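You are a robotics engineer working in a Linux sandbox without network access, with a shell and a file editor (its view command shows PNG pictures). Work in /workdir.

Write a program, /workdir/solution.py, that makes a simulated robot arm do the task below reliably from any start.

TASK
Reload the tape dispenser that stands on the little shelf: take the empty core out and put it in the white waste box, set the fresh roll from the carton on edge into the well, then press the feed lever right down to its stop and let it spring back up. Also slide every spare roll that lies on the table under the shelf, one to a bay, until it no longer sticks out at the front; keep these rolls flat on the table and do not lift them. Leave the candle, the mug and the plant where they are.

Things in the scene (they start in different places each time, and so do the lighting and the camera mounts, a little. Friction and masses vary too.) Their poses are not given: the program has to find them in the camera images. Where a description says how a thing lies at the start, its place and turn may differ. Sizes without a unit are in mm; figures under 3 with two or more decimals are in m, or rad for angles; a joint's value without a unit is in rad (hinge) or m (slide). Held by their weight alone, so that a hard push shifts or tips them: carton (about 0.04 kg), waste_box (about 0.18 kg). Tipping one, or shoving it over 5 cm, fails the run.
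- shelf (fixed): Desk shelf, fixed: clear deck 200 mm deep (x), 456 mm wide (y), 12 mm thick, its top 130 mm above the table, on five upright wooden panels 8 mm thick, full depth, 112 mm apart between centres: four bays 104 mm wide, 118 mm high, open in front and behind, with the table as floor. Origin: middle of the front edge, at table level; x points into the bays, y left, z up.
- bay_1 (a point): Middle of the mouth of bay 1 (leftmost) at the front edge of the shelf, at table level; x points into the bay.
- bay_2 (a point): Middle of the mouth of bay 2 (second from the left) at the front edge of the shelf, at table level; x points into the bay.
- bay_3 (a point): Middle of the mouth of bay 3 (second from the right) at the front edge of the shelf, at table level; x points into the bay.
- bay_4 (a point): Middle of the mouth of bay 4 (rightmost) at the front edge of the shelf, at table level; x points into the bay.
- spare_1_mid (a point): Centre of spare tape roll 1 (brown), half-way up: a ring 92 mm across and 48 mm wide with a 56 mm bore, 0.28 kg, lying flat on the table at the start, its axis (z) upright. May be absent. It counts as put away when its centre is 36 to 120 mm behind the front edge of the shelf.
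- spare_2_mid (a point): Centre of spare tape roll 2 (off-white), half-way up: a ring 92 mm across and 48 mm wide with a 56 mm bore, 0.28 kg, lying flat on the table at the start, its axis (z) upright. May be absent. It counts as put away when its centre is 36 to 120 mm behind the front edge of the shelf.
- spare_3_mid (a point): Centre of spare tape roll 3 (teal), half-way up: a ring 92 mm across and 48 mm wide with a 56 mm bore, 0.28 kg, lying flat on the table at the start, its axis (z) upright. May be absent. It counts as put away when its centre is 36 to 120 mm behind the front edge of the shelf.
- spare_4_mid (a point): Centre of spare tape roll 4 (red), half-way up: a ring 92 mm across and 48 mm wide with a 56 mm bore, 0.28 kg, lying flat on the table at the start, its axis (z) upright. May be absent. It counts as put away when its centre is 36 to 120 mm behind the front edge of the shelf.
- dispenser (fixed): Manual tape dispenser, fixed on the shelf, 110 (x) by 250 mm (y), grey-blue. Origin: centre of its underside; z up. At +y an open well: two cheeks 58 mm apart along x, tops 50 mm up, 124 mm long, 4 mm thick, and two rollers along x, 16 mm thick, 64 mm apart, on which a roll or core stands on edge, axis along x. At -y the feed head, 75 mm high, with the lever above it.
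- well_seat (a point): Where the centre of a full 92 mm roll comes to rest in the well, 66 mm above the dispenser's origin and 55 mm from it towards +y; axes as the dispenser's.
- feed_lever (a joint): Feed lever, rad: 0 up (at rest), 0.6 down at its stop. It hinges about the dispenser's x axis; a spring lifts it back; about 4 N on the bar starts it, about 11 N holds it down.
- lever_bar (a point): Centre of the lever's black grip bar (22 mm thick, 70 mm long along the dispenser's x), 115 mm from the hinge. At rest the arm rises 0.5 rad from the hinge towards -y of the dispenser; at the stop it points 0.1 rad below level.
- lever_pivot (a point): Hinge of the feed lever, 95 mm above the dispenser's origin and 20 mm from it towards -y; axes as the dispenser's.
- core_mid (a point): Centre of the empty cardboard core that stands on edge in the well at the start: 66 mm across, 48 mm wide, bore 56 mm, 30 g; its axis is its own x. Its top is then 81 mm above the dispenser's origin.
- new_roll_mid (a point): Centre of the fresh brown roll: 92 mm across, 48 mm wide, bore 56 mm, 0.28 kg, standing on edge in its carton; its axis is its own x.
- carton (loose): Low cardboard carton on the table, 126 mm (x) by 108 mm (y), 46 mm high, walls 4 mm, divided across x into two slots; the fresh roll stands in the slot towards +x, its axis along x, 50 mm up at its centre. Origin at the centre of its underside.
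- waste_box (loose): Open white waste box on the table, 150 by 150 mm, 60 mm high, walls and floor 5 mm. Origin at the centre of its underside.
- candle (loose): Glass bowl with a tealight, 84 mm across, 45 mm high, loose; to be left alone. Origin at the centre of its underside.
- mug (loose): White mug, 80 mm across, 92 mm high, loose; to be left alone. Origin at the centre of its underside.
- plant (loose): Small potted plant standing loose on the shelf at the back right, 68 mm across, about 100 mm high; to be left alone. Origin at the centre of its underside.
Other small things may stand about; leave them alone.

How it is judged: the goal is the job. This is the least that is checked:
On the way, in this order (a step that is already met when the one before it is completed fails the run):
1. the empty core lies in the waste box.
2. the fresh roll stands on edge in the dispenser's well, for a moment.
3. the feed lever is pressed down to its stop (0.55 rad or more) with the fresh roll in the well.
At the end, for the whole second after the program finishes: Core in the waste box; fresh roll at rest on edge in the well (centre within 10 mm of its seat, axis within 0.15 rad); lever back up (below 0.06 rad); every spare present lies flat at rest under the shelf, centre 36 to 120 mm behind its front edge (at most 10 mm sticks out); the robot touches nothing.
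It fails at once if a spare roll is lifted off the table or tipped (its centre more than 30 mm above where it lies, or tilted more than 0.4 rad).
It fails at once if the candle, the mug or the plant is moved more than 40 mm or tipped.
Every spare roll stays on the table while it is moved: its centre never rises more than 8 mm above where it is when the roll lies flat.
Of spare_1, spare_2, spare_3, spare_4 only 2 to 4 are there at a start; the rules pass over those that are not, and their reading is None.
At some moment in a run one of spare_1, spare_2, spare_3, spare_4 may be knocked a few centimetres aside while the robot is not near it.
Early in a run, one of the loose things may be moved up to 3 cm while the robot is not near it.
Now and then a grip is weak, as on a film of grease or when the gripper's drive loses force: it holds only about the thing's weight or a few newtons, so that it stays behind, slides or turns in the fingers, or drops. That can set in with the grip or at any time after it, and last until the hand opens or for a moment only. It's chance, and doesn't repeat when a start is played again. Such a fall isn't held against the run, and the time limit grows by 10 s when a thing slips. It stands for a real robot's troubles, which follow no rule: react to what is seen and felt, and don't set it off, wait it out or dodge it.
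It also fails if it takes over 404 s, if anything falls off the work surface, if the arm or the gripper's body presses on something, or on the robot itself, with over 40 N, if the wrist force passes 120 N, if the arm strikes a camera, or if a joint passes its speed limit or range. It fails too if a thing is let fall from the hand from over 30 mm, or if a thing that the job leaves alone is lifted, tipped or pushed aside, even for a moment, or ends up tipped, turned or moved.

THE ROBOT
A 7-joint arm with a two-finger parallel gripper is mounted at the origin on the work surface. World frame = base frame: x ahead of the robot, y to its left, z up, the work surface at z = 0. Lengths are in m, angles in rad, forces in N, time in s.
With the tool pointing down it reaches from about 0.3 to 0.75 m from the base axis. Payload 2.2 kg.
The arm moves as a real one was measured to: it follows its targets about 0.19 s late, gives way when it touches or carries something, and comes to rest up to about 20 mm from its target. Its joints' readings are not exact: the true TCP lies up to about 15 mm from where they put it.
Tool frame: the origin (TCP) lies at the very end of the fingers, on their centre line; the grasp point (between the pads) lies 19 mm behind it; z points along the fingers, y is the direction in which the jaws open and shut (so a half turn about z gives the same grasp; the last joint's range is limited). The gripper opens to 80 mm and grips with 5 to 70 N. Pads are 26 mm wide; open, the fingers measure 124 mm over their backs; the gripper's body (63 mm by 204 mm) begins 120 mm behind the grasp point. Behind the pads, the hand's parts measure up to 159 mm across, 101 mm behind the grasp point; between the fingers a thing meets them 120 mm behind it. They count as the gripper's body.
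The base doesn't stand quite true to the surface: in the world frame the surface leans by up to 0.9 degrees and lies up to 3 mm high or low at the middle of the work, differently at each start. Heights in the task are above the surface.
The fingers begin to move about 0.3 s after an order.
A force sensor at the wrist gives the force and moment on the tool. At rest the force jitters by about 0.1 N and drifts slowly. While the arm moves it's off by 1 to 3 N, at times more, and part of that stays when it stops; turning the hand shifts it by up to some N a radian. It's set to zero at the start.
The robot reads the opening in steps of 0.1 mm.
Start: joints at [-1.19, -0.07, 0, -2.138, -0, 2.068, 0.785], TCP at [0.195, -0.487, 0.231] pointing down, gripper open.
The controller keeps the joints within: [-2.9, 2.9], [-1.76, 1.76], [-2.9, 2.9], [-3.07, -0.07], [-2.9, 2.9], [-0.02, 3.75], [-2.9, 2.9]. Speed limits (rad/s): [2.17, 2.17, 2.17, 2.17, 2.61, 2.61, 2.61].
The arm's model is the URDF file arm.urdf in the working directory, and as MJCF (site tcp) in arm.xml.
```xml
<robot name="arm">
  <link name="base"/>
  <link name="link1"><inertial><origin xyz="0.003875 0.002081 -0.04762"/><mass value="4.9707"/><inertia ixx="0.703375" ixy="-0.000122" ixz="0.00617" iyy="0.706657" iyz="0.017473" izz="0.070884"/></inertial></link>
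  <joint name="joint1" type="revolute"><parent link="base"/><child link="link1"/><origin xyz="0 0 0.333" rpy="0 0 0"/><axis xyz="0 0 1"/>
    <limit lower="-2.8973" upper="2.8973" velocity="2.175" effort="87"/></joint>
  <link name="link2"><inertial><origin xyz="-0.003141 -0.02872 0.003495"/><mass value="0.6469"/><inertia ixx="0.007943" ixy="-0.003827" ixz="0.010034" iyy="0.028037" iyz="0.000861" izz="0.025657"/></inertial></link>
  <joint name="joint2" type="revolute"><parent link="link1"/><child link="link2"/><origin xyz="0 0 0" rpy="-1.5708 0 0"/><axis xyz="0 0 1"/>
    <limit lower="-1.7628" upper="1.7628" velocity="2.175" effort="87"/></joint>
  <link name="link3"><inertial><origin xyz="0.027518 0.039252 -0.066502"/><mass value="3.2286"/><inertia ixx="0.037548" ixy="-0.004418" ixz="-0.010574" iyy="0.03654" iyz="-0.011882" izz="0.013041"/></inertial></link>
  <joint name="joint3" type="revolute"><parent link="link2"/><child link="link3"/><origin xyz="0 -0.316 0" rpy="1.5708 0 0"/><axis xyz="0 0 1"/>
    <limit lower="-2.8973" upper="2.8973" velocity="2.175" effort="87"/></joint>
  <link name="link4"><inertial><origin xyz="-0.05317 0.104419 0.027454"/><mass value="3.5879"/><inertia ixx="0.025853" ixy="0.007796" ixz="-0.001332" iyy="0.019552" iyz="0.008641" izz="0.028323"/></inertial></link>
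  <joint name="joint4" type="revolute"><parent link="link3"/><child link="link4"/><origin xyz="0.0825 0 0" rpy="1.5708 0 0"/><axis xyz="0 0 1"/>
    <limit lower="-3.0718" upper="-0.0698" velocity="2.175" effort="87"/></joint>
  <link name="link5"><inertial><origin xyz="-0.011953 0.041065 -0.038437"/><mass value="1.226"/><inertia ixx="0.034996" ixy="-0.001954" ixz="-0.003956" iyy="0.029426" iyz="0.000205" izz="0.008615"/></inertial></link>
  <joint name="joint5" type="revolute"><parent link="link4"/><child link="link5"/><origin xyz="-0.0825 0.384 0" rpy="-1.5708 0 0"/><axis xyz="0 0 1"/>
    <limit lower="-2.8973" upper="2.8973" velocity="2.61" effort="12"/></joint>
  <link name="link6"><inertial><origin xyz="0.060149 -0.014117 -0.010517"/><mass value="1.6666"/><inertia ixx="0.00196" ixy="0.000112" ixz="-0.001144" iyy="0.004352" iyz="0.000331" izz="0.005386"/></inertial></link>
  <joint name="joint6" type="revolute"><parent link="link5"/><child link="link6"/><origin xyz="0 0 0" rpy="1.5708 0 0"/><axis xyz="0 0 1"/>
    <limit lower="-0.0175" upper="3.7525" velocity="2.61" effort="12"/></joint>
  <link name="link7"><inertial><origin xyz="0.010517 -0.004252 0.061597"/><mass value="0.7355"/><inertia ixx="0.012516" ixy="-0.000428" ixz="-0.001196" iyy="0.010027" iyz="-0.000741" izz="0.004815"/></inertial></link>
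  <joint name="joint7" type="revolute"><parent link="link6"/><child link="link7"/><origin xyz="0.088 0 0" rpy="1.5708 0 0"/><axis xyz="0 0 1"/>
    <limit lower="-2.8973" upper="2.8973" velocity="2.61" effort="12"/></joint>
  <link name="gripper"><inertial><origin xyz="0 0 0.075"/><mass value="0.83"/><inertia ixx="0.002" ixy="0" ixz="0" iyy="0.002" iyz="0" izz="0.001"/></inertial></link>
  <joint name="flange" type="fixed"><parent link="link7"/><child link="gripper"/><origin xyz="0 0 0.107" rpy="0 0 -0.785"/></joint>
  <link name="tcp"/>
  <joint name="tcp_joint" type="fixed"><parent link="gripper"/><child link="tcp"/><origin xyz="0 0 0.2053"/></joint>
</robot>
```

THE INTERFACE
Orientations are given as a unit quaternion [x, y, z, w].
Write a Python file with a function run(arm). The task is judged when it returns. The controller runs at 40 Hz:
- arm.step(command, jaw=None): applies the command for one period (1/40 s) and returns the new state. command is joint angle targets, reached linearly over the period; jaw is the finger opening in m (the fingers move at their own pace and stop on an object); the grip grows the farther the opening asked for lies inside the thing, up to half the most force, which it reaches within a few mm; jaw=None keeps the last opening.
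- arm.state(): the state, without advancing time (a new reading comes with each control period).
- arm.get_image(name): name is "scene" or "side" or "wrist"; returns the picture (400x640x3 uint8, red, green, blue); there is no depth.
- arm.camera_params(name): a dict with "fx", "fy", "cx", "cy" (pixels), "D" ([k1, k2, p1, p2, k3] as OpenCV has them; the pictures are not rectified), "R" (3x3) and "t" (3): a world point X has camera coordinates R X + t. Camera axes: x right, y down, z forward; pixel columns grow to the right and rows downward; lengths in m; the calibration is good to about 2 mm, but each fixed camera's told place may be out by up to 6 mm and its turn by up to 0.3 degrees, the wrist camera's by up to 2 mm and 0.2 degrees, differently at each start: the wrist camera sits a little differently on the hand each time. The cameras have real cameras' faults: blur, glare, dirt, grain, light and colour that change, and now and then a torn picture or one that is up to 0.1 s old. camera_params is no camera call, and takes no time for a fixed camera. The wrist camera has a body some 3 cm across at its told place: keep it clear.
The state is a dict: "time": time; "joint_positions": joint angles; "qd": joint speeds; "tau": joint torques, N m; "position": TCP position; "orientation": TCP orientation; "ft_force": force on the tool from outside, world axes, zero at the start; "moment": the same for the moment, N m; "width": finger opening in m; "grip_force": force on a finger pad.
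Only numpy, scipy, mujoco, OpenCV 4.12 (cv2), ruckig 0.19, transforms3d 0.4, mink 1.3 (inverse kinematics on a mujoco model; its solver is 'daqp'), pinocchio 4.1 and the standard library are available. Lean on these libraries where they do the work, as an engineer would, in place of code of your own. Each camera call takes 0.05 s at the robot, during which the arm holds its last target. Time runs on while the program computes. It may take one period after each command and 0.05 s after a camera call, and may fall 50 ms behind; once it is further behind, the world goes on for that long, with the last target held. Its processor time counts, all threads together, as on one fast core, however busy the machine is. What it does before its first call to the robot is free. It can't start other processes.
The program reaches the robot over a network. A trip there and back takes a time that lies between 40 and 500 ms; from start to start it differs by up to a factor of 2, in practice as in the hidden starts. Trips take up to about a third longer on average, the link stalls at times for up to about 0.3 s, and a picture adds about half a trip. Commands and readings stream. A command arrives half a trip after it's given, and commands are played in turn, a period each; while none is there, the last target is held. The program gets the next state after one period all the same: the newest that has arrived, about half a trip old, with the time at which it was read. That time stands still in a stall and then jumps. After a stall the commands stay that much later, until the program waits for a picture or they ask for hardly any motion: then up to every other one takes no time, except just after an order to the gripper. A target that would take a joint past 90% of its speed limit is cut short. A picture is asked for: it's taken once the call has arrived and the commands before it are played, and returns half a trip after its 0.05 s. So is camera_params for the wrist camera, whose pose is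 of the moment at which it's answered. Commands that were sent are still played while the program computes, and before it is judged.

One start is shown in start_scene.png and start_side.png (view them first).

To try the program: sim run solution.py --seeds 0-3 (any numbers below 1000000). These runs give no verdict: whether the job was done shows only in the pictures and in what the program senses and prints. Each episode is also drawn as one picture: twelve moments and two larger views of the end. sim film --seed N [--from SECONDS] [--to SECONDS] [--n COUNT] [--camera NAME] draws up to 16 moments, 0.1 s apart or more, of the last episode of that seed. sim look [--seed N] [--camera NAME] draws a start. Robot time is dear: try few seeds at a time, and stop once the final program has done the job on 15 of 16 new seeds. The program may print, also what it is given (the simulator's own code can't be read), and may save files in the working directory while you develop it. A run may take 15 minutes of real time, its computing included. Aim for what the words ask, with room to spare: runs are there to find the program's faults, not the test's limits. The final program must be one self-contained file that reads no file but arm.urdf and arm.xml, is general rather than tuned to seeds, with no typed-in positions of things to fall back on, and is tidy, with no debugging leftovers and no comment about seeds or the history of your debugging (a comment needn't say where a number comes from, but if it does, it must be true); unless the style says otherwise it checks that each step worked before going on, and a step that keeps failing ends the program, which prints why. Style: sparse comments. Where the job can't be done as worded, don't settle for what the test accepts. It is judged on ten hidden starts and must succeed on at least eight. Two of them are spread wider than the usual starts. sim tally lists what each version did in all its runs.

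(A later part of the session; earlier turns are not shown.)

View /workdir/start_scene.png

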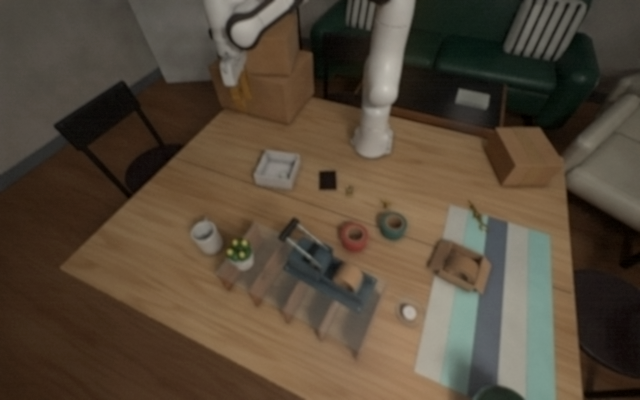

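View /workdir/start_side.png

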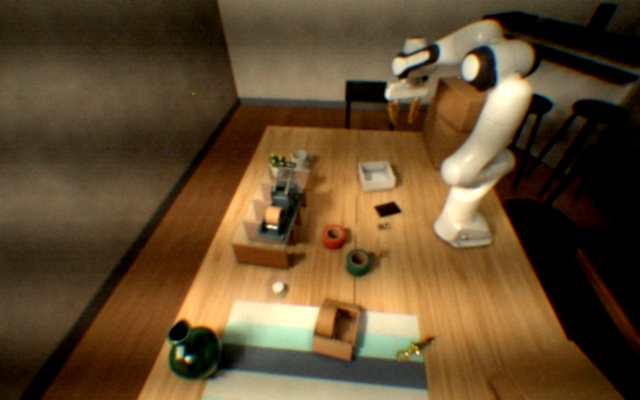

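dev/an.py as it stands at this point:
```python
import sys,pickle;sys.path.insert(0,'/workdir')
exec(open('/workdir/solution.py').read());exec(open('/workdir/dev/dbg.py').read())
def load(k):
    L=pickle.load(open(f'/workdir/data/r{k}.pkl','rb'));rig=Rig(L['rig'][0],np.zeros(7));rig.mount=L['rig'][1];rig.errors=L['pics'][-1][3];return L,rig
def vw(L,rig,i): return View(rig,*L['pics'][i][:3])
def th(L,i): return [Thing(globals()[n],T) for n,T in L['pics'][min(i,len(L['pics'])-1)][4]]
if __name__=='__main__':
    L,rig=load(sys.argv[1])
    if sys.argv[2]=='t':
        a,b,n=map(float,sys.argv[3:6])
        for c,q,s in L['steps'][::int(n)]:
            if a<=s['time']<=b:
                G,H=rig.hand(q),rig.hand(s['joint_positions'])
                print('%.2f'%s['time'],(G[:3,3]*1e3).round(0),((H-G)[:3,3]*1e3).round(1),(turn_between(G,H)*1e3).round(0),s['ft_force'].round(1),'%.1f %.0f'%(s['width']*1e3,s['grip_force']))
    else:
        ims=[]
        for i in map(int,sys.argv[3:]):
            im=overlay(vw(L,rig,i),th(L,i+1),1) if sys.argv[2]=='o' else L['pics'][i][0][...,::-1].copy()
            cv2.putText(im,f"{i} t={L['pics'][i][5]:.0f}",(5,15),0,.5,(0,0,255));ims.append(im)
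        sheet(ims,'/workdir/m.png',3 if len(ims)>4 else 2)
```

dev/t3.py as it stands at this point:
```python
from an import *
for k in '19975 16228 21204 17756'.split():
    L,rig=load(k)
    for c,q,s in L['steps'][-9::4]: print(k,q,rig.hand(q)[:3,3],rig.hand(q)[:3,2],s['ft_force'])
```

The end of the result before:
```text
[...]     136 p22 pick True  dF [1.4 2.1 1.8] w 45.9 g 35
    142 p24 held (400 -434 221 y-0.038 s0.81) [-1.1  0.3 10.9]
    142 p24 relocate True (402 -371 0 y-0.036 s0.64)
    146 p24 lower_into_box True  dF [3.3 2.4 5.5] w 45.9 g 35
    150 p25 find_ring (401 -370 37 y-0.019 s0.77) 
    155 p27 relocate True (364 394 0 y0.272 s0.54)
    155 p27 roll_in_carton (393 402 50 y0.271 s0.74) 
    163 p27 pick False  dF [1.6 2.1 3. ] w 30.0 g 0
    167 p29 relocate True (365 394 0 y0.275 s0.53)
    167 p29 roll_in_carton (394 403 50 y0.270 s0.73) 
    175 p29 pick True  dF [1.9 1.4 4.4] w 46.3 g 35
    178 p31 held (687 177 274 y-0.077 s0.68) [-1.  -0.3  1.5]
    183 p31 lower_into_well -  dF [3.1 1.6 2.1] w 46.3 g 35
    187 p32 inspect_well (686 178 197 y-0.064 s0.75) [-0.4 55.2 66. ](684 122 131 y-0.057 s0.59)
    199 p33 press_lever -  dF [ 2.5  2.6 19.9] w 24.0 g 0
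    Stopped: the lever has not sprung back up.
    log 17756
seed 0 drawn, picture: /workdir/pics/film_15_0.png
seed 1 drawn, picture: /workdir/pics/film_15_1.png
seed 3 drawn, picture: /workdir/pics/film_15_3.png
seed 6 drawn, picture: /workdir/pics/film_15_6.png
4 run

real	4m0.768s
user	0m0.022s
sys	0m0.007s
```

```bash
cd /workdir; python dev/an.py 16228 o 6 9 10 11 12 22 23 24; mv m.png m1.png; python dev/an.py 19975 o 12 15 18 29 31 32 33 35 37; mv m.png m2.png; python dev/an.py 21204 o 1 6 7 8 10 12;  python dev/an.py 16228 t 44 57 10; cat > dev/t3.py <<'E'
from an import *
L,rig=load('21204')
for c,q,s in L['steps'][-40::4]: print(q,rig.hand(q)[:3,3],rig.hand(q)[:3,2])
E
python dev/t3.py;python dev/an.py 17756 t 159.5 163 6
```

View /workdir/m1.png

View /workdir/m2.png

View /workdir/m.png

```text
44.28 [475.  15.  70.] [-1.5 -1.5 -3.6] [-2. 10.  2.] [-0.3  2.5 -0.1] 12.0 0
44.53 [475.  15.  70.] [ 1.2 -1.2 -1.8] [-2.  5.  2.] [0.3 2.3 0.7] 12.0 0
44.78 [477.  15.  64.] [-1.  -1.3  4.8] [-2.  5.  2.] [0.1 2.1 0.4] 12.0 0
45.02 [483.  15.  46.] [-7.  -1.4 22.9] [-2.  4.  2.] [0.3 2.1 0.4] 12.0 0
45.28 [490.  15.  28.] [-11.1  -1.6  33.5] [-1. -1.  2.] [0.5 3.3 1.1] 12.0 0
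45.53 [492.  15.  21.] [-8.2 -1.5 21.7] [-2. -0.  2.] [0.3 1.7 0.6] 12.0 0
45.99 [492.  15.  21.] [ 0.7 -0.6  0.3] [-2.  3.  4.] [0.1 2.2 1.1] 12.0 0
46.24 [492.  16.  21.] [ 0.4 -1.1  0.4] [-2.  3.  4.] [-0.3  2.4  0.6] 12.0 0
46.49 [502.  22.  21.] [-8.9 -6.9  0.4] [-6.  3.  4.] [-0.4  2.5  0.8] 12.0 0
46.73 [516.  22.  21.] [-20.3  -5.4   1.3] [-4.  0.  2.] [0.1 1.5 0.5] 12.0 0
46.99 [518.  22.  21.] [-12.   -2.1   1.8] [-3.  3.  4.] [-1.1  2.3  1.4] 12.0 0
47.47 [518.  22.  21.] [-0.4 -1.6  0.6] [-3.  2.  4.] [-1.1  1.8  1.3] 12.0 0
47.71 [514.  22.  33.] [  3.7  -1.4 -11.4] [-3.  2.  4.] [-1.   1.7  1.4] 12.0 1
47.96 [504.  21.  63.] [ 13.8  -1.  -41. ] [-3.  3.  4.] [0.  1.9 0.3] 12.0 0
48.22 [500.  21.  75.] [ 15.7  -0.9 -36.6] [-3.  6.  4.] [ 2.1  2.6 -0.5] 12.0 0
48.48 [492.  20.  79.] [15.7 -0.6 -9.2] [-2.  4.  4.] [-0.1  1.8  2.2] 12.0 0
48.73 [452.  17.  99.] [ 49.4   2.4 -21.7] [-1. 19.  4.] [0.3 1.8 0.6] 12.0 0
48.98 [431.  16. 110.] [ 52.9   3.4 -28.5] [-1. 29.  4.] [ 0.8  2.6 -0.6] 27.2 0
49.42 [431.  16. 110.] [2.9 0.8 2.4] [ 0. -0.  2.] [-0.3  2.1  0.8] 30.0 0
50.01 [431.  16. 110.] [-0.9  0.5  2.9] [ 1. -2.  2.] [0.2 2.1 1. ] 30.0 0
50.36 [432.  15. 100.] [-1.7  1.1 13.3] [  2. -49.   2.] [0.1 1.9 1.2] 30.0 0
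50.60 [433.  14.  77.] [-4.3  2.3 34.4] [   6. -146.    4.] [0.7 1.8 1.2] 30.0 0
50.85 [433.  14.  75.] [-7.2  1.5 20.5] [  4. -73.   2.] [0.5 2.3 0.9] 30.0 0
51.33 [433.  14.  75.] [ 0.6  0.5 -0.3] [ 1.  0. -1.] [0.4 2.3 0.3] 30.0 0
51.57 [433.  14.  72.] [0.7 0.5 2.8] [ 1.  0. -1.] [0.3 2.2 0.5] 30.0 0
51.83 [433.  14.  55.] [ 0.7  0.5 19.8] [ 1.  0. -1.] [0.2 2.1 0.7] 30.0 0
52.07 [433.  14.  35.] [ 0.7  0.5 35.2] [ 1. -2. -1.] [-0.3  1.5  0.5] 30.0 0
52.33 [433.  14.  24.] [-0.6  0.4 27.1] [ 1. -2. -1.] [0.3 2.2 0.4] 30.0 0
52.58 [434.  14.  24.] [-1.9  0.4  7.8] [ 1.  2. -1.] [-0.3  1.7  0.3] 30.0 0
52.82 [444.  14.  24.] [-12.2  -0.5  -0.1] [-1. 29. -1.] [0.4 2.2 0.2] 30.0 0
53.08 [461.  16.  24.] [-23.6  -2.3   1.9] [-3. 80. -2.] [-0.6  2.6  0.3] 30.0 0
53.33 [479.  19.  24.] [-27.3  -4.1   3.1] [ -5. 115.  -3.] [-1.4  1.5  1.1] 30.0 0
53.58 [496.  20.  24.] [-27.7  -4.2   2.1] [ -6. 122.  -2.] [-0.8  2.   0.5] 30.0 0
53.81 [513.  22.  24.] [-29.6  -3.7   1.5] [ -7. 130.  -1.] [-0.9  2.3 -0.5] 30.0 0
54.08 [531.  23.  24.] [-30.2  -3.5   1.3] [ -8. 129.  -0.] [-0.9  1.4  0.1] 30.0 0
54.33 [548.  24.  24.] [-30.3  -3.5   1.8] [-6. 80. -0.] [-1.   2.   0.7] 30.0 0
54.56 [563.  25.  24.] [-29.3  -3.4   0.3] [-5. 38.  1.] [-2.1  1.7  1.4] 30.0 1
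54.83 [565.  25.  24.] [-12.   -2.3   0.6] [-4. 17.  2.] [-0.8  1.7  1.3] 30.0 0
55.27 [565.  25.  24.] [ 0.5 -1.5 -0.2] [-4.  6.  2.] [-1.6  2.4  1.6] 30.0 0
55.52 [552.  25.  27.] [12.9 -0.5 -3.3] [ -2. -28.   3.] [-1.5  2.4  1.6] 30.0 0
55.77 [519.  22.  36.] [ 45.3   1.9 -12.6] [   2. -114.    4.] [-0.5  1.9  1.2] 30.0 0
55.99 [501.  21.  40.] [ 47.5   2.5 -18.3] [   2. -106.    5.] [0.2 2.  0.9] 30.0 0
56.27 [499.  21.  44.] [17.5  1.3 -8.6] [ -2. -19.   5.] [0.3 1.6 0.1] 30.0 0
56.52 [482.  19.  82.] [ 22.1   1.9 -39.7] [-2. 12.  5.] [-0.3  1.6  0.3] 30.0 0
56.77 [464.  18. 125.] [ 35.2   2.6 -73.9] [-2. 30.  4.] [ 1.   2.5 -0.5] 30.0 0
[ 0.2726 -0.2431 -0.0014 -2.9699 -0.0072  3.3247  1.0705] [0.4621 0.1294 0.13  ] [ 0.5158  0.1446 -0.8444]
[ 0.2726 -0.2431 -0.0014 -2.9699 -0.0072  3.3247  1.0705] [0.4621 0.1294 0.13  ] [ 0.5158  0.1446 -0.8444]
[ 0.2726 -0.2431 -0.0014 -2.9699 -0.0072  3.3247  1.0705] [0.4621 0.1294 0.13  ] [ 0.5158  0.1446 -0.8444]
[ 0.2726 -0.2431 -0.0014 -2.9699 -0.0072  3.3247  1.0705] [0.4621 0.1294 0.13  ] [ 0.5158  0.1446 -0.8444]
[ 0.2726 -0.2431 -0.0014 -2.9699 -0.0072  3.3247  1.0705] [0.4621 0.1294 0.13  ] [ 0.5158  0.1446 -0.8444]
[ 0.2729 -0.2432 -0.0018 -2.9699 -0.0072  3.3245  1.0704] [0.4621 0.1294 0.13  ] [ 0.5157  0.1446 -0.8445]
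[ 0.2726 -0.2556 -0.0037 -2.971  -0.0073  3.3086  1.068 ] [0.461  0.1281 0.1316] [ 0.5122  0.1428 -0.8469]
[ 0.2718 -0.3066 -0.012  -2.9741 -0.0053  3.2417  1.0554] [0.4565 0.1229 0.138 ] [ 0.4972  0.1359 -0.8569]
[ 0.2666 -0.3954 -0.0246 -2.9747  0.0029  3.1179  1.0265] [0.4483 0.1133 0.1499] [ 0.4683  0.1252 -0.8746]
[ 0.246  -0.5098 -0.0333 -2.9639  0.0131  2.9584  0.9843] [0.4403 0.0999 0.1712] [ 0.4399  0.1146 -0.8907]
159.60 [393. 402.  55.] [-0.7 -1.2 -0.7] [-3.  3.  1.] [-1.5 -2.4 -0.2] 79.3 0
159.75 [393. 402.  55.] [-0.7 -1.2 -0.7] [-3.  3.  1.] [-1.5 -2.4 -0.2] 66.8 0
159.89 [393. 402.  55.] [-0.7 -1.2 -0.6] [-3.  3.  1.] [-1.4 -2.5 -0.1] 52.7 0
160.05 [393. 402.  55.] [-0.7 -1.2 -0.6] [-3.  3.  1.] [-1.8 -2.6  0.1] 46.3 35
160.20 [393. 402.  55.] [-0.7 -1.2 -0.7] [-3.  3.  1.] [-1.9 -2.5  0.2] 47.1 19
160.35 [393. 402.  55.] [-0.7 -1.2 -0.7] [-3.  3.  1.] [-1.8 -2.7  0.2] 47.1 18
160.50 [393. 402.  55.] [-0.7 -1.2 -0.6] [-3.  3.  1.] [-1.8 -2.6  0.2] 47.1 18
160.65 [393. 402.  56.] [-0.7 -1.2 -1.3] [-3.  2.  1.] [-1.6 -2.6  0.2] 47.1 18
160.80 [393. 402.  62.] [-0.7 -1.2 -7.4] [-3.  3.  1.] [-1.8 -2.7  0.1] 47.1 18
160.96 [393. 402.  75.] [ -0.6  -1.  -20.3] [-2.  2.  1.] [-2.1 -2.8 -1.9] 47.1 18
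161.10 [393. 402.  90.] [ -0.5  -0.5 -31.7] [-3.  3.  1.] [-2.5 -2.7 -2.2] 47.1 18
161.25 [393. 402. 105.] [  0.1   0.3 -35.8] [-3.  3.  2.] [-2.4 -2.8 -1. ] 46.9 18
161.38 [393. 402. 120.] [  0.7   0.9 -37.8] [-2.  2.  2.] [-2.5 -1.6 -1.3] 46.0 18
161.55 [393. 402. 135.] [  1.2   1.5 -33.3] [ 1. -0.  1.] [-0.8 -1.9 -0.7] 34.2 0
161.69 [393. 402. 150.] [  2.2   2.6 -31.6] [ 5. -4.  1.] [-2.1 -2.6 -0. ] 30.3 0
161.85 [393. 402. 164.] [  2.3   2.7 -29.1] [ 6. -5.  1.] [-1.6 -3.3  0.4] 30.0 0
161.99 [393. 402. 173.] [  2.1   2.5 -24. ] [ 6. -5.  1.] [-1.6 -2.3 -0.5] 30.0 0
162.15 [393. 402. 175.] [  2.    2.3 -10.6] [ 6. -5.  1.] [-2.  -2.6 -0.2] 30.0 0
162.45 [393. 402. 175.] [1.8 2.2 5.8] [ 8. -7.  1.] [-1.6 -2.6  0.6] 30.0 0
162.59 [393. 402. 175.] [1.6 2.  5.9] [ 7. -6.  1.] [-1.2 -3.  -0.1] 30.0 0
162.89 [393. 402. 175.] [0.8 1.  5.5] [ 5. -4.  1.] [-1.4 -3.  -0.1] 30.0 0
```

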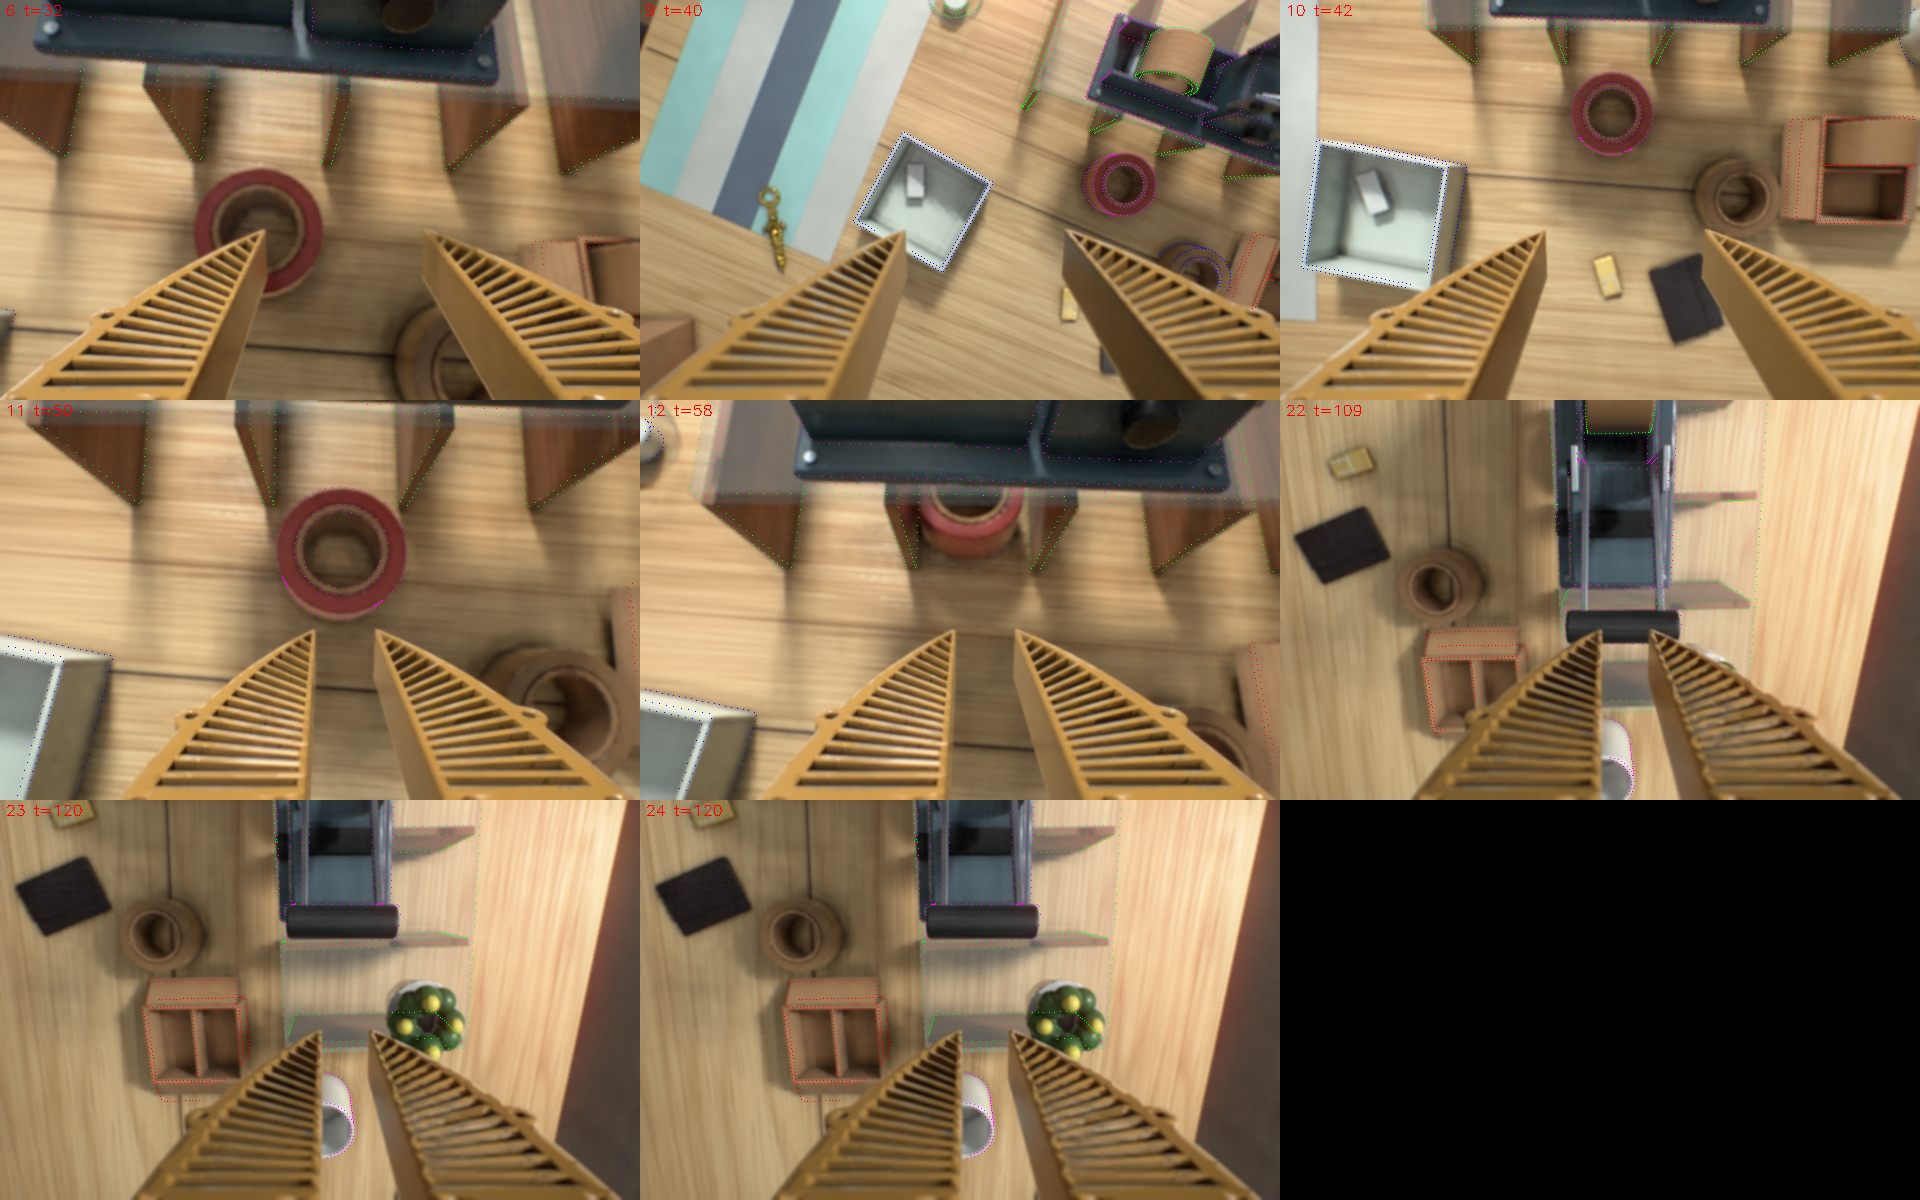

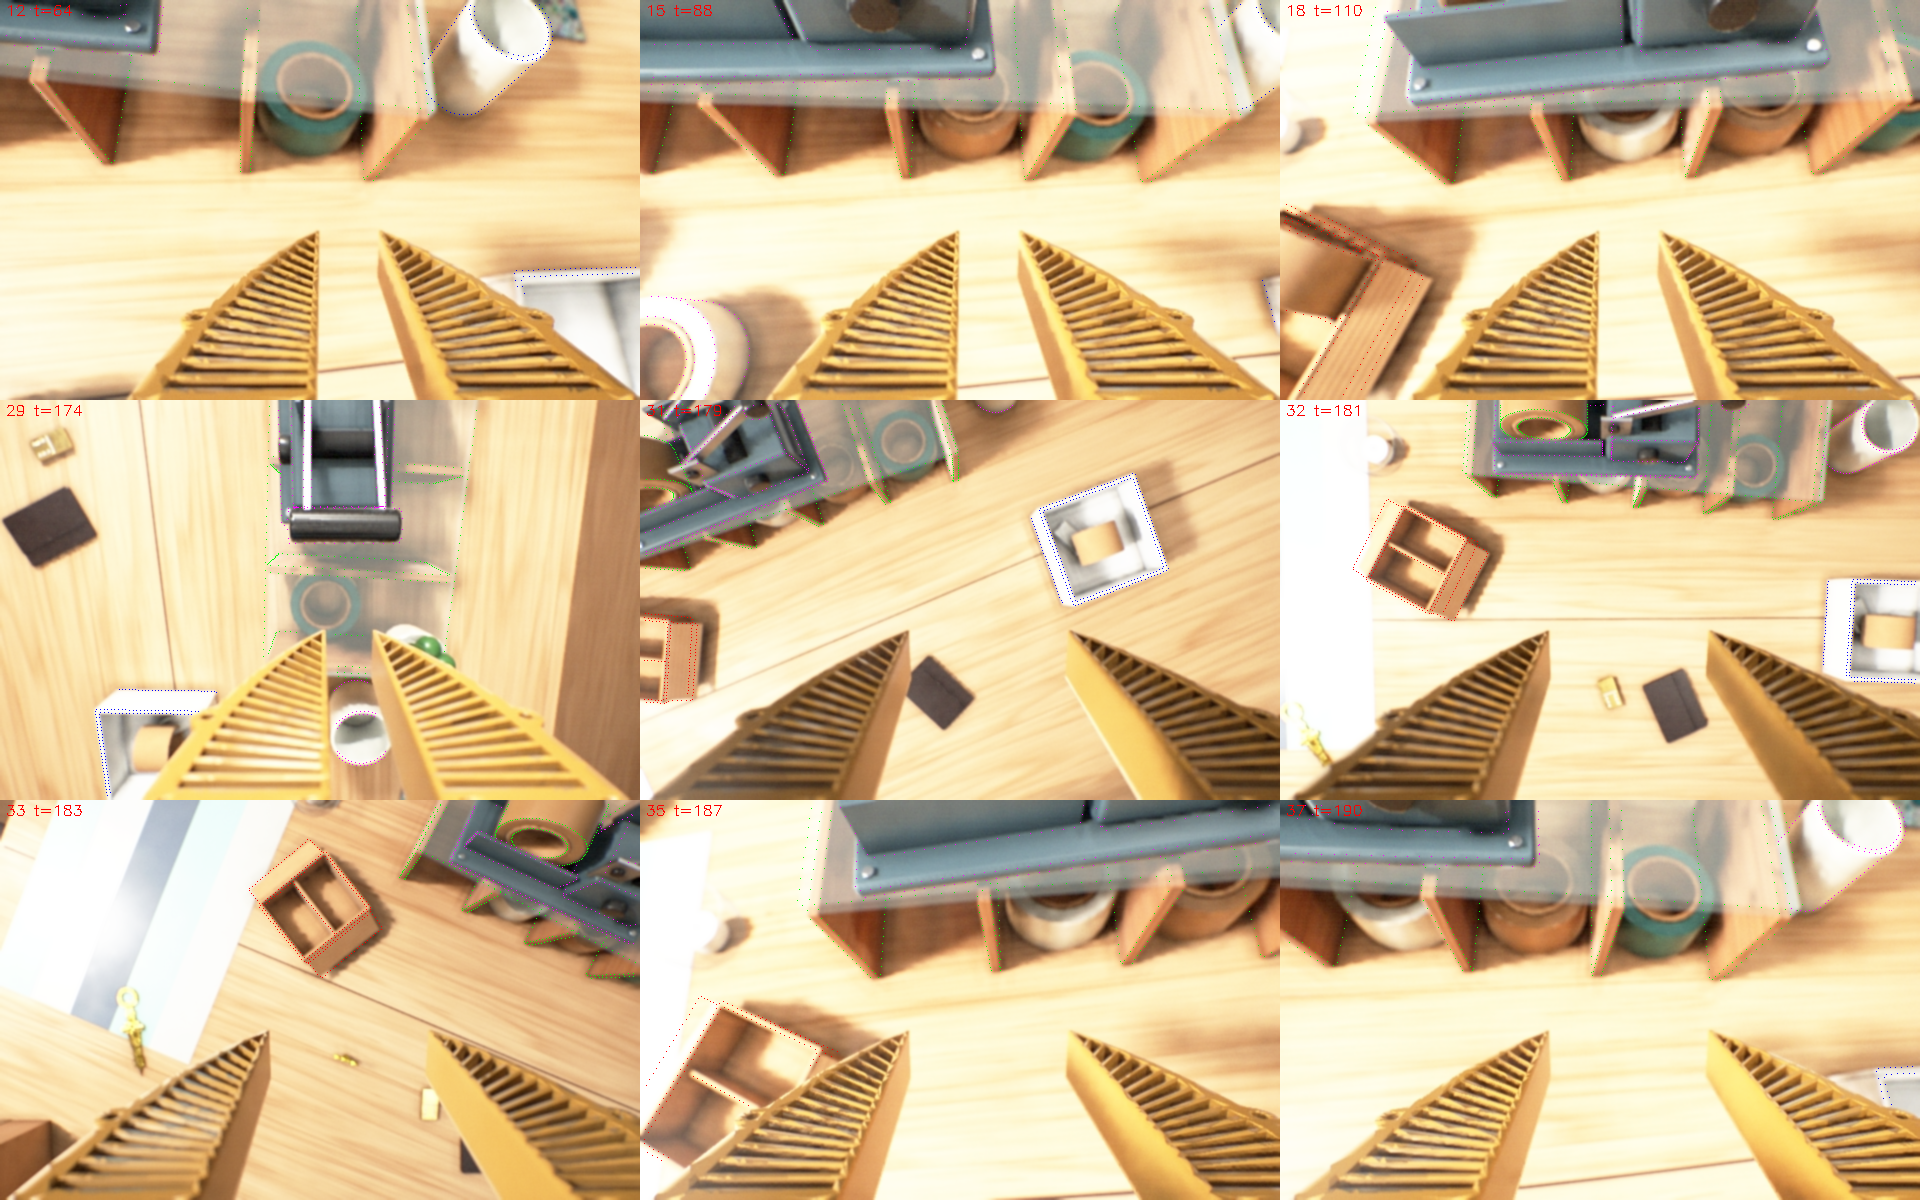

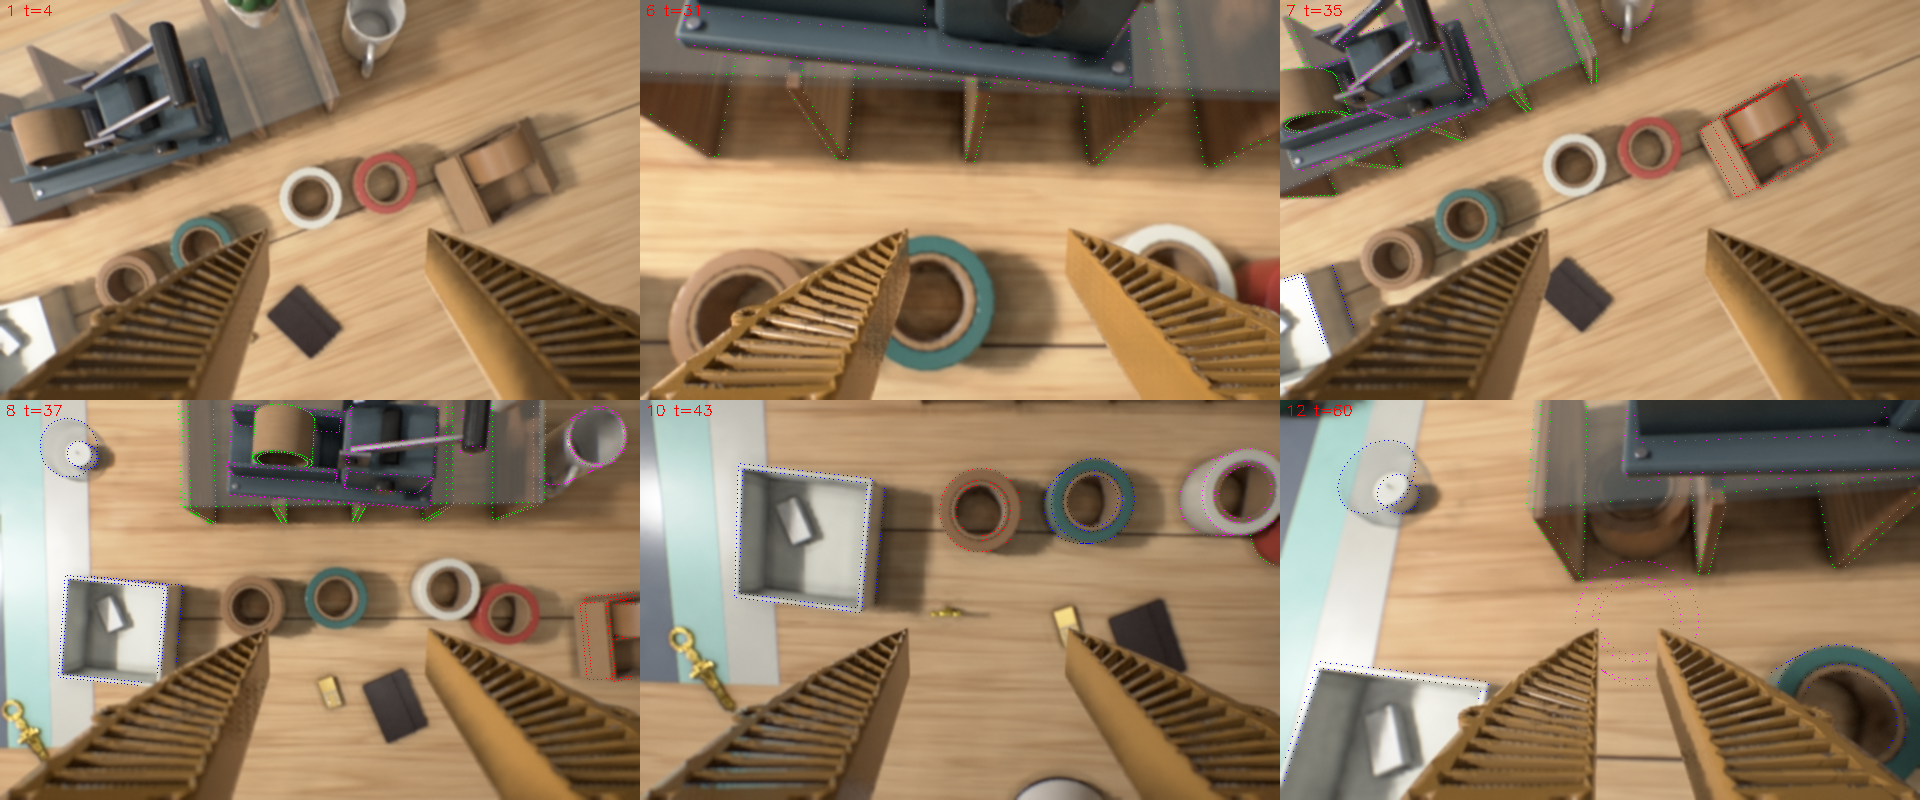

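```bash
cd /workdir/dev; export OPENBLAS_NUM_THREADS=1; cat > t4.py <<'E'
from an import *
for k,ii in (('16228',[22,23,9]),('17756',[33,34,8]),('19975',[28,29,32,31])):
    L,rig=load(k)
    for i in ii:
        v=vw(L,rig,i);d=th(L,i)[1]
        b=refine([v],Thing(BAR,d.T@pose(lever_bar(0))),(),FREE,(6,4,2,1.5))
        print(k,i,b.score.round(2),(d.local(b.p)-lever_bar(0))*1e3,np.array([support([v],Thing(BAR,d.T@pose(lever_bar(a)))) for a in (-.04,-.02,0,.02,.04,.06,.1,.2,.4,.6)]).round(2))
S2=Shape().cylinder((0, 0, 24), 2, 46, 48, [28])
for k,ii in (('16228',[6,12]),('17756',[6,12,15,18,21]),('19975',[6,12,15,18,35,37]),('21204',[6,12])):
    L,rig=load(k)
    for i in ii:
        v=vw(L,rig,i);s,d=th(L,i)[:2]
        for S in (SPARE,S2):
          o=[]
          for bay in BAYS_Y:
            b=max((refine([v],Thing(S,s.T@pose((x,bay,0))),[s,d],reaches=(5,3,2,1.5)) for x in np.arange(-.02,.11,.008)),key=lambda t:t.score)
            o.append('%4.0f %3.0f %.2f |'%(*((s.local(b.p)[:2]-(0,bay))*1e3),b.score))
          print(k,i,*o)
D=[]
for k,p in (('16228',(653,355)),('17756',(729,385)),('19975',(665,362)),('21204',(656,385))):
    L,rig=load(k);D.append(([vw(L,rig,i) for i in range(10)],np.r_[p,0]/1e3))
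for h in (14,17,20,23):
  print(h,[[round(float(refine(v,Thing(Shape().circle((0,0,45),2,42).cylinder((0,0,h/2+2),2,r,h-4),pose(p))).score),2) for v,p in D] for r in (18,19,20)])
E
python t4.py
```

```text
Traceback (most recent call last):
  File "/workdir/dev/t4.py", line 1, in <module>
    from an import *
  File "/workdir/dev/an.py", line 2, in <module>
    exec(open('/workdir/solution.py').read());exec(open('/workdir/dev/dbg.py').read())
    ~~~~^^^^^^^^^^^^^^^^^^^^^^^^^^^^^^^^^^^^^
  File "<string>", line 22, in <module>
ValueError: ParseXML: Error opening file 'arm.xml'
```

```bash
cd /workdir; export OPENBLAS_NUM_THREADS=1; python dev/t4.py
```

```text
16228 22 0.72 [-0.0635 -2.7364 -7.1822] [0.26 0.31 0.45 0.61 0.68 0.63 0.41 0.16 0.41 0.11]
16228 23 0.76 [ 0.1065 -0.2317 -8.2496] [0.3  0.53 0.57 0.56 0.4  0.37 0.32 0.24 0.12 0.18]
Traceback (most recent call last):
  File "/workdir/dev/t4.py", line 7, in <module>
    print(k,i,b.score.round(2),(d.local(b.p)-lever_bar(0))*1e3,np.array([support([v],Thing(BAR,d.T@pose(lever_bar(a)))) for a in (-.04,-.02,0,.02,.04,.06,.1,.2,.4,.6)]).round(2))
              ^^^^^^^^^^^^^
AttributeError: 'float' object has no attribute 'round'
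```

```bash
cd /workdir; export OPENBLAS_NUM_THREADS=1; sed -i 's/b.score.round(2)/round(b.score,2)/' dev/t4.py; python dev/t4.py
```

```text
16228 22 0.72 [-0.0635 -2.7364 -7.1822] [0.26 0.31 0.45 0.61 0.68 0.63 0.41 0.16 0.41 0.11]
16228 23 0.76 [ 0.1065 -0.2317 -8.2496] [0.3  0.53 0.57 0.56 0.4  0.37 0.32 0.24 0.12 0.18]
16228 9 0.0 [0. 0. 0.] [0. 0. 0. 0. 0. 0. 0. 0. 0. 0.]
17756 33 0.7 [ 0.6284 -1.9474 -6.357 ] [0.28 0.41 0.56 0.6  0.52 0.41 0.25 0.15 0.37 0.07]
17756 34 0.75 [ 0.8769 -0.4843 -9.743 ] [0.31 0.5  0.56 0.49 0.36 0.33 0.27 0.22 0.2  0.2 ]
17756 8 0.0 [-0.  0.  0.] [0.   0.   0.   0.   0.   0.   0.   0.   0.   0.01]
19975 28 0.65 [ 0.311  -2.6797 -6.9682] [0.23 0.3  0.42 0.54 0.6  0.55 0.39 0.19 0.42 0.03]
19975 29 0.72 [ 0.6457  0.5043 -7.0794] [0.43 0.51 0.46 0.44 0.32 0.4  0.25 0.29 0.09 0.08]
19975 32 0.41 [ 2.0296  0.8976 -0.0688] [0.4  0.29 0.14 0.07 0.03 0.02 0.01 0.02 0.   0.03]
19975 31 0.35 [ 2.4152 -2.4121 -1.5228] [0.26 0.28 0.26 0.17 0.1  0.11 0.07 0.01 0.2  0.2 ]
16228 6  110   8 0.12 |   29  -2 0.13 |   95  -2 0.12 |  -19   4 0.07 |
16228 6  -13  -4 0.14 |   41  -3 0.15 |   21  -2 0.13 |  -21   5 0.09 |
16228 12   91  -5 0.15 |   57   4 0.44 |  102 -13 0.14 |   85   2 0.11 |
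16228 12  104  -5 0.15 |   56   5 0.53 |  102 -13 0.14 |   86   1 0.15 |
17756 6   80   1 0.10 |   92  -1 0.10 |  113   1 0.14 |   17   1 0.12 |
17756 6   94  -3 0.10 |   75  -1 0.10 |   29   5 0.16 |   -3   1 0.11 |
17756 12   65  -3 0.51 |  112  -2 0.13 |  -15   2 0.03 |  -20   0 0.00 |
17756 12   65  -3 0.47 |  112  -2 0.13 |  -15   2 0.03 |  -20   0 0.00 |
17756 15   65  -2 0.36 |   66  -1 0.34 |  110   1 0.11 |   60  11 0.16 |
17756 15   65  -2 0.31 |   66  -1 0.34 |   -2   4 0.16 |   60  11 0.17 |
17756 18   64  -2 0.39 |   66  -0 0.28 |   65   1 0.42 |   -2   1 0.13 |
17756 18   64  -2 0.37 |   65  -0 0.26 |   65   1 0.43 |   -3   2 0.14 |
17756 21  -20  -0 0.00 |   66   2 0.31 |   64   1 0.35 |   64   0 0.44 |
17756 21  -20  -0 0.00 |   66   2 0.32 |   65   0 0.34 |   64   0 0.39 |
19975 6  100   6 0.11 |   46  -3 0.14 |   50  -0 0.08 |   44   0 0.08 |
19975 6   91   7 0.12 |   46  -3 0.17 |   50  -0 0.09 |   59  -0 0.10 |
19975 12  -20  -0 0.00 |   70  -5 0.17 |   43  -3 0.10 |   65   2 0.49 |
19975 12  -20  -0 0.00 |   70  -6 0.19 |   42  -3 0.12 |   64   2 0.45 |
19975 15   96 -11 0.20 |  117  -1 0.18 |   65  -0 0.31 |   65   2 0.44 |
19975 15   96 -11 0.20 |  117  -1 0.18 |   65  -0 0.29 |   65   2 0.37 |
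19975 18  117   9 0.19 |   64  -2 0.37 |   62   1 0.33 |   65   1 0.33 |
19975 18  117   9 0.19 |   65  -2 0.35 |   62   1 0.32 |   65   1 0.27 |
19975 35   28  -0 0.12 |   65  -2 0.41 |   66  -1 0.38 |  -20  -0 0.00 |
19975 35   16  -3 0.12 |   65  -3 0.40 |   65  -0 0.37 |  -20  -0 0.00 |
19975 37   11  -0 0.00 |   64  -2 0.38 |   65   0 0.30 |   66   3 0.49 |
19975 37   11  -0 0.00 |   65  -0 0.37 |   65  -0 0.31 |   65   3 0.43 |
21204 6   98   4 0.13 |   43  -4 0.17 |   89  -8 0.15 |   12   2 0.10 |
21204 6   97   4 0.14 |   43  -4 0.19 |   89  -8 0.15 |    7   2 0.09 |
21204 12   67  -2 0.32 |   97   2 0.14 |   48   9 0.15 |  -20   0 0.00 |
21204 12   67  -2 0.36 |   97   2 0.14 |   47  12 0.18 |  -20   0 0.00 |
14 [[0.37, 0.27, 0.27, 0.39], [0.38, 0.29, 0.3, 0.39], [0.37, 0.29, 0.32, 0.38]]
17 [[0.41, 0.25, 0.28, 0.44], [0.43, 0.27, 0.32, 0.44], [0.43, 0.26, 0.34, 0.44]]
20 [[0.45, 0.26, 0.28, 0.48], [0.47, 0.27, 0.32, 0.5], [0.46, 0.27, 0.34, 0.49]]
23 [[0.47, 0.27, 0.27, 0.51], [0.49, 0.29, 0.32, 0.53], [0.48, 0.28, 0.34, 0.51]]
```

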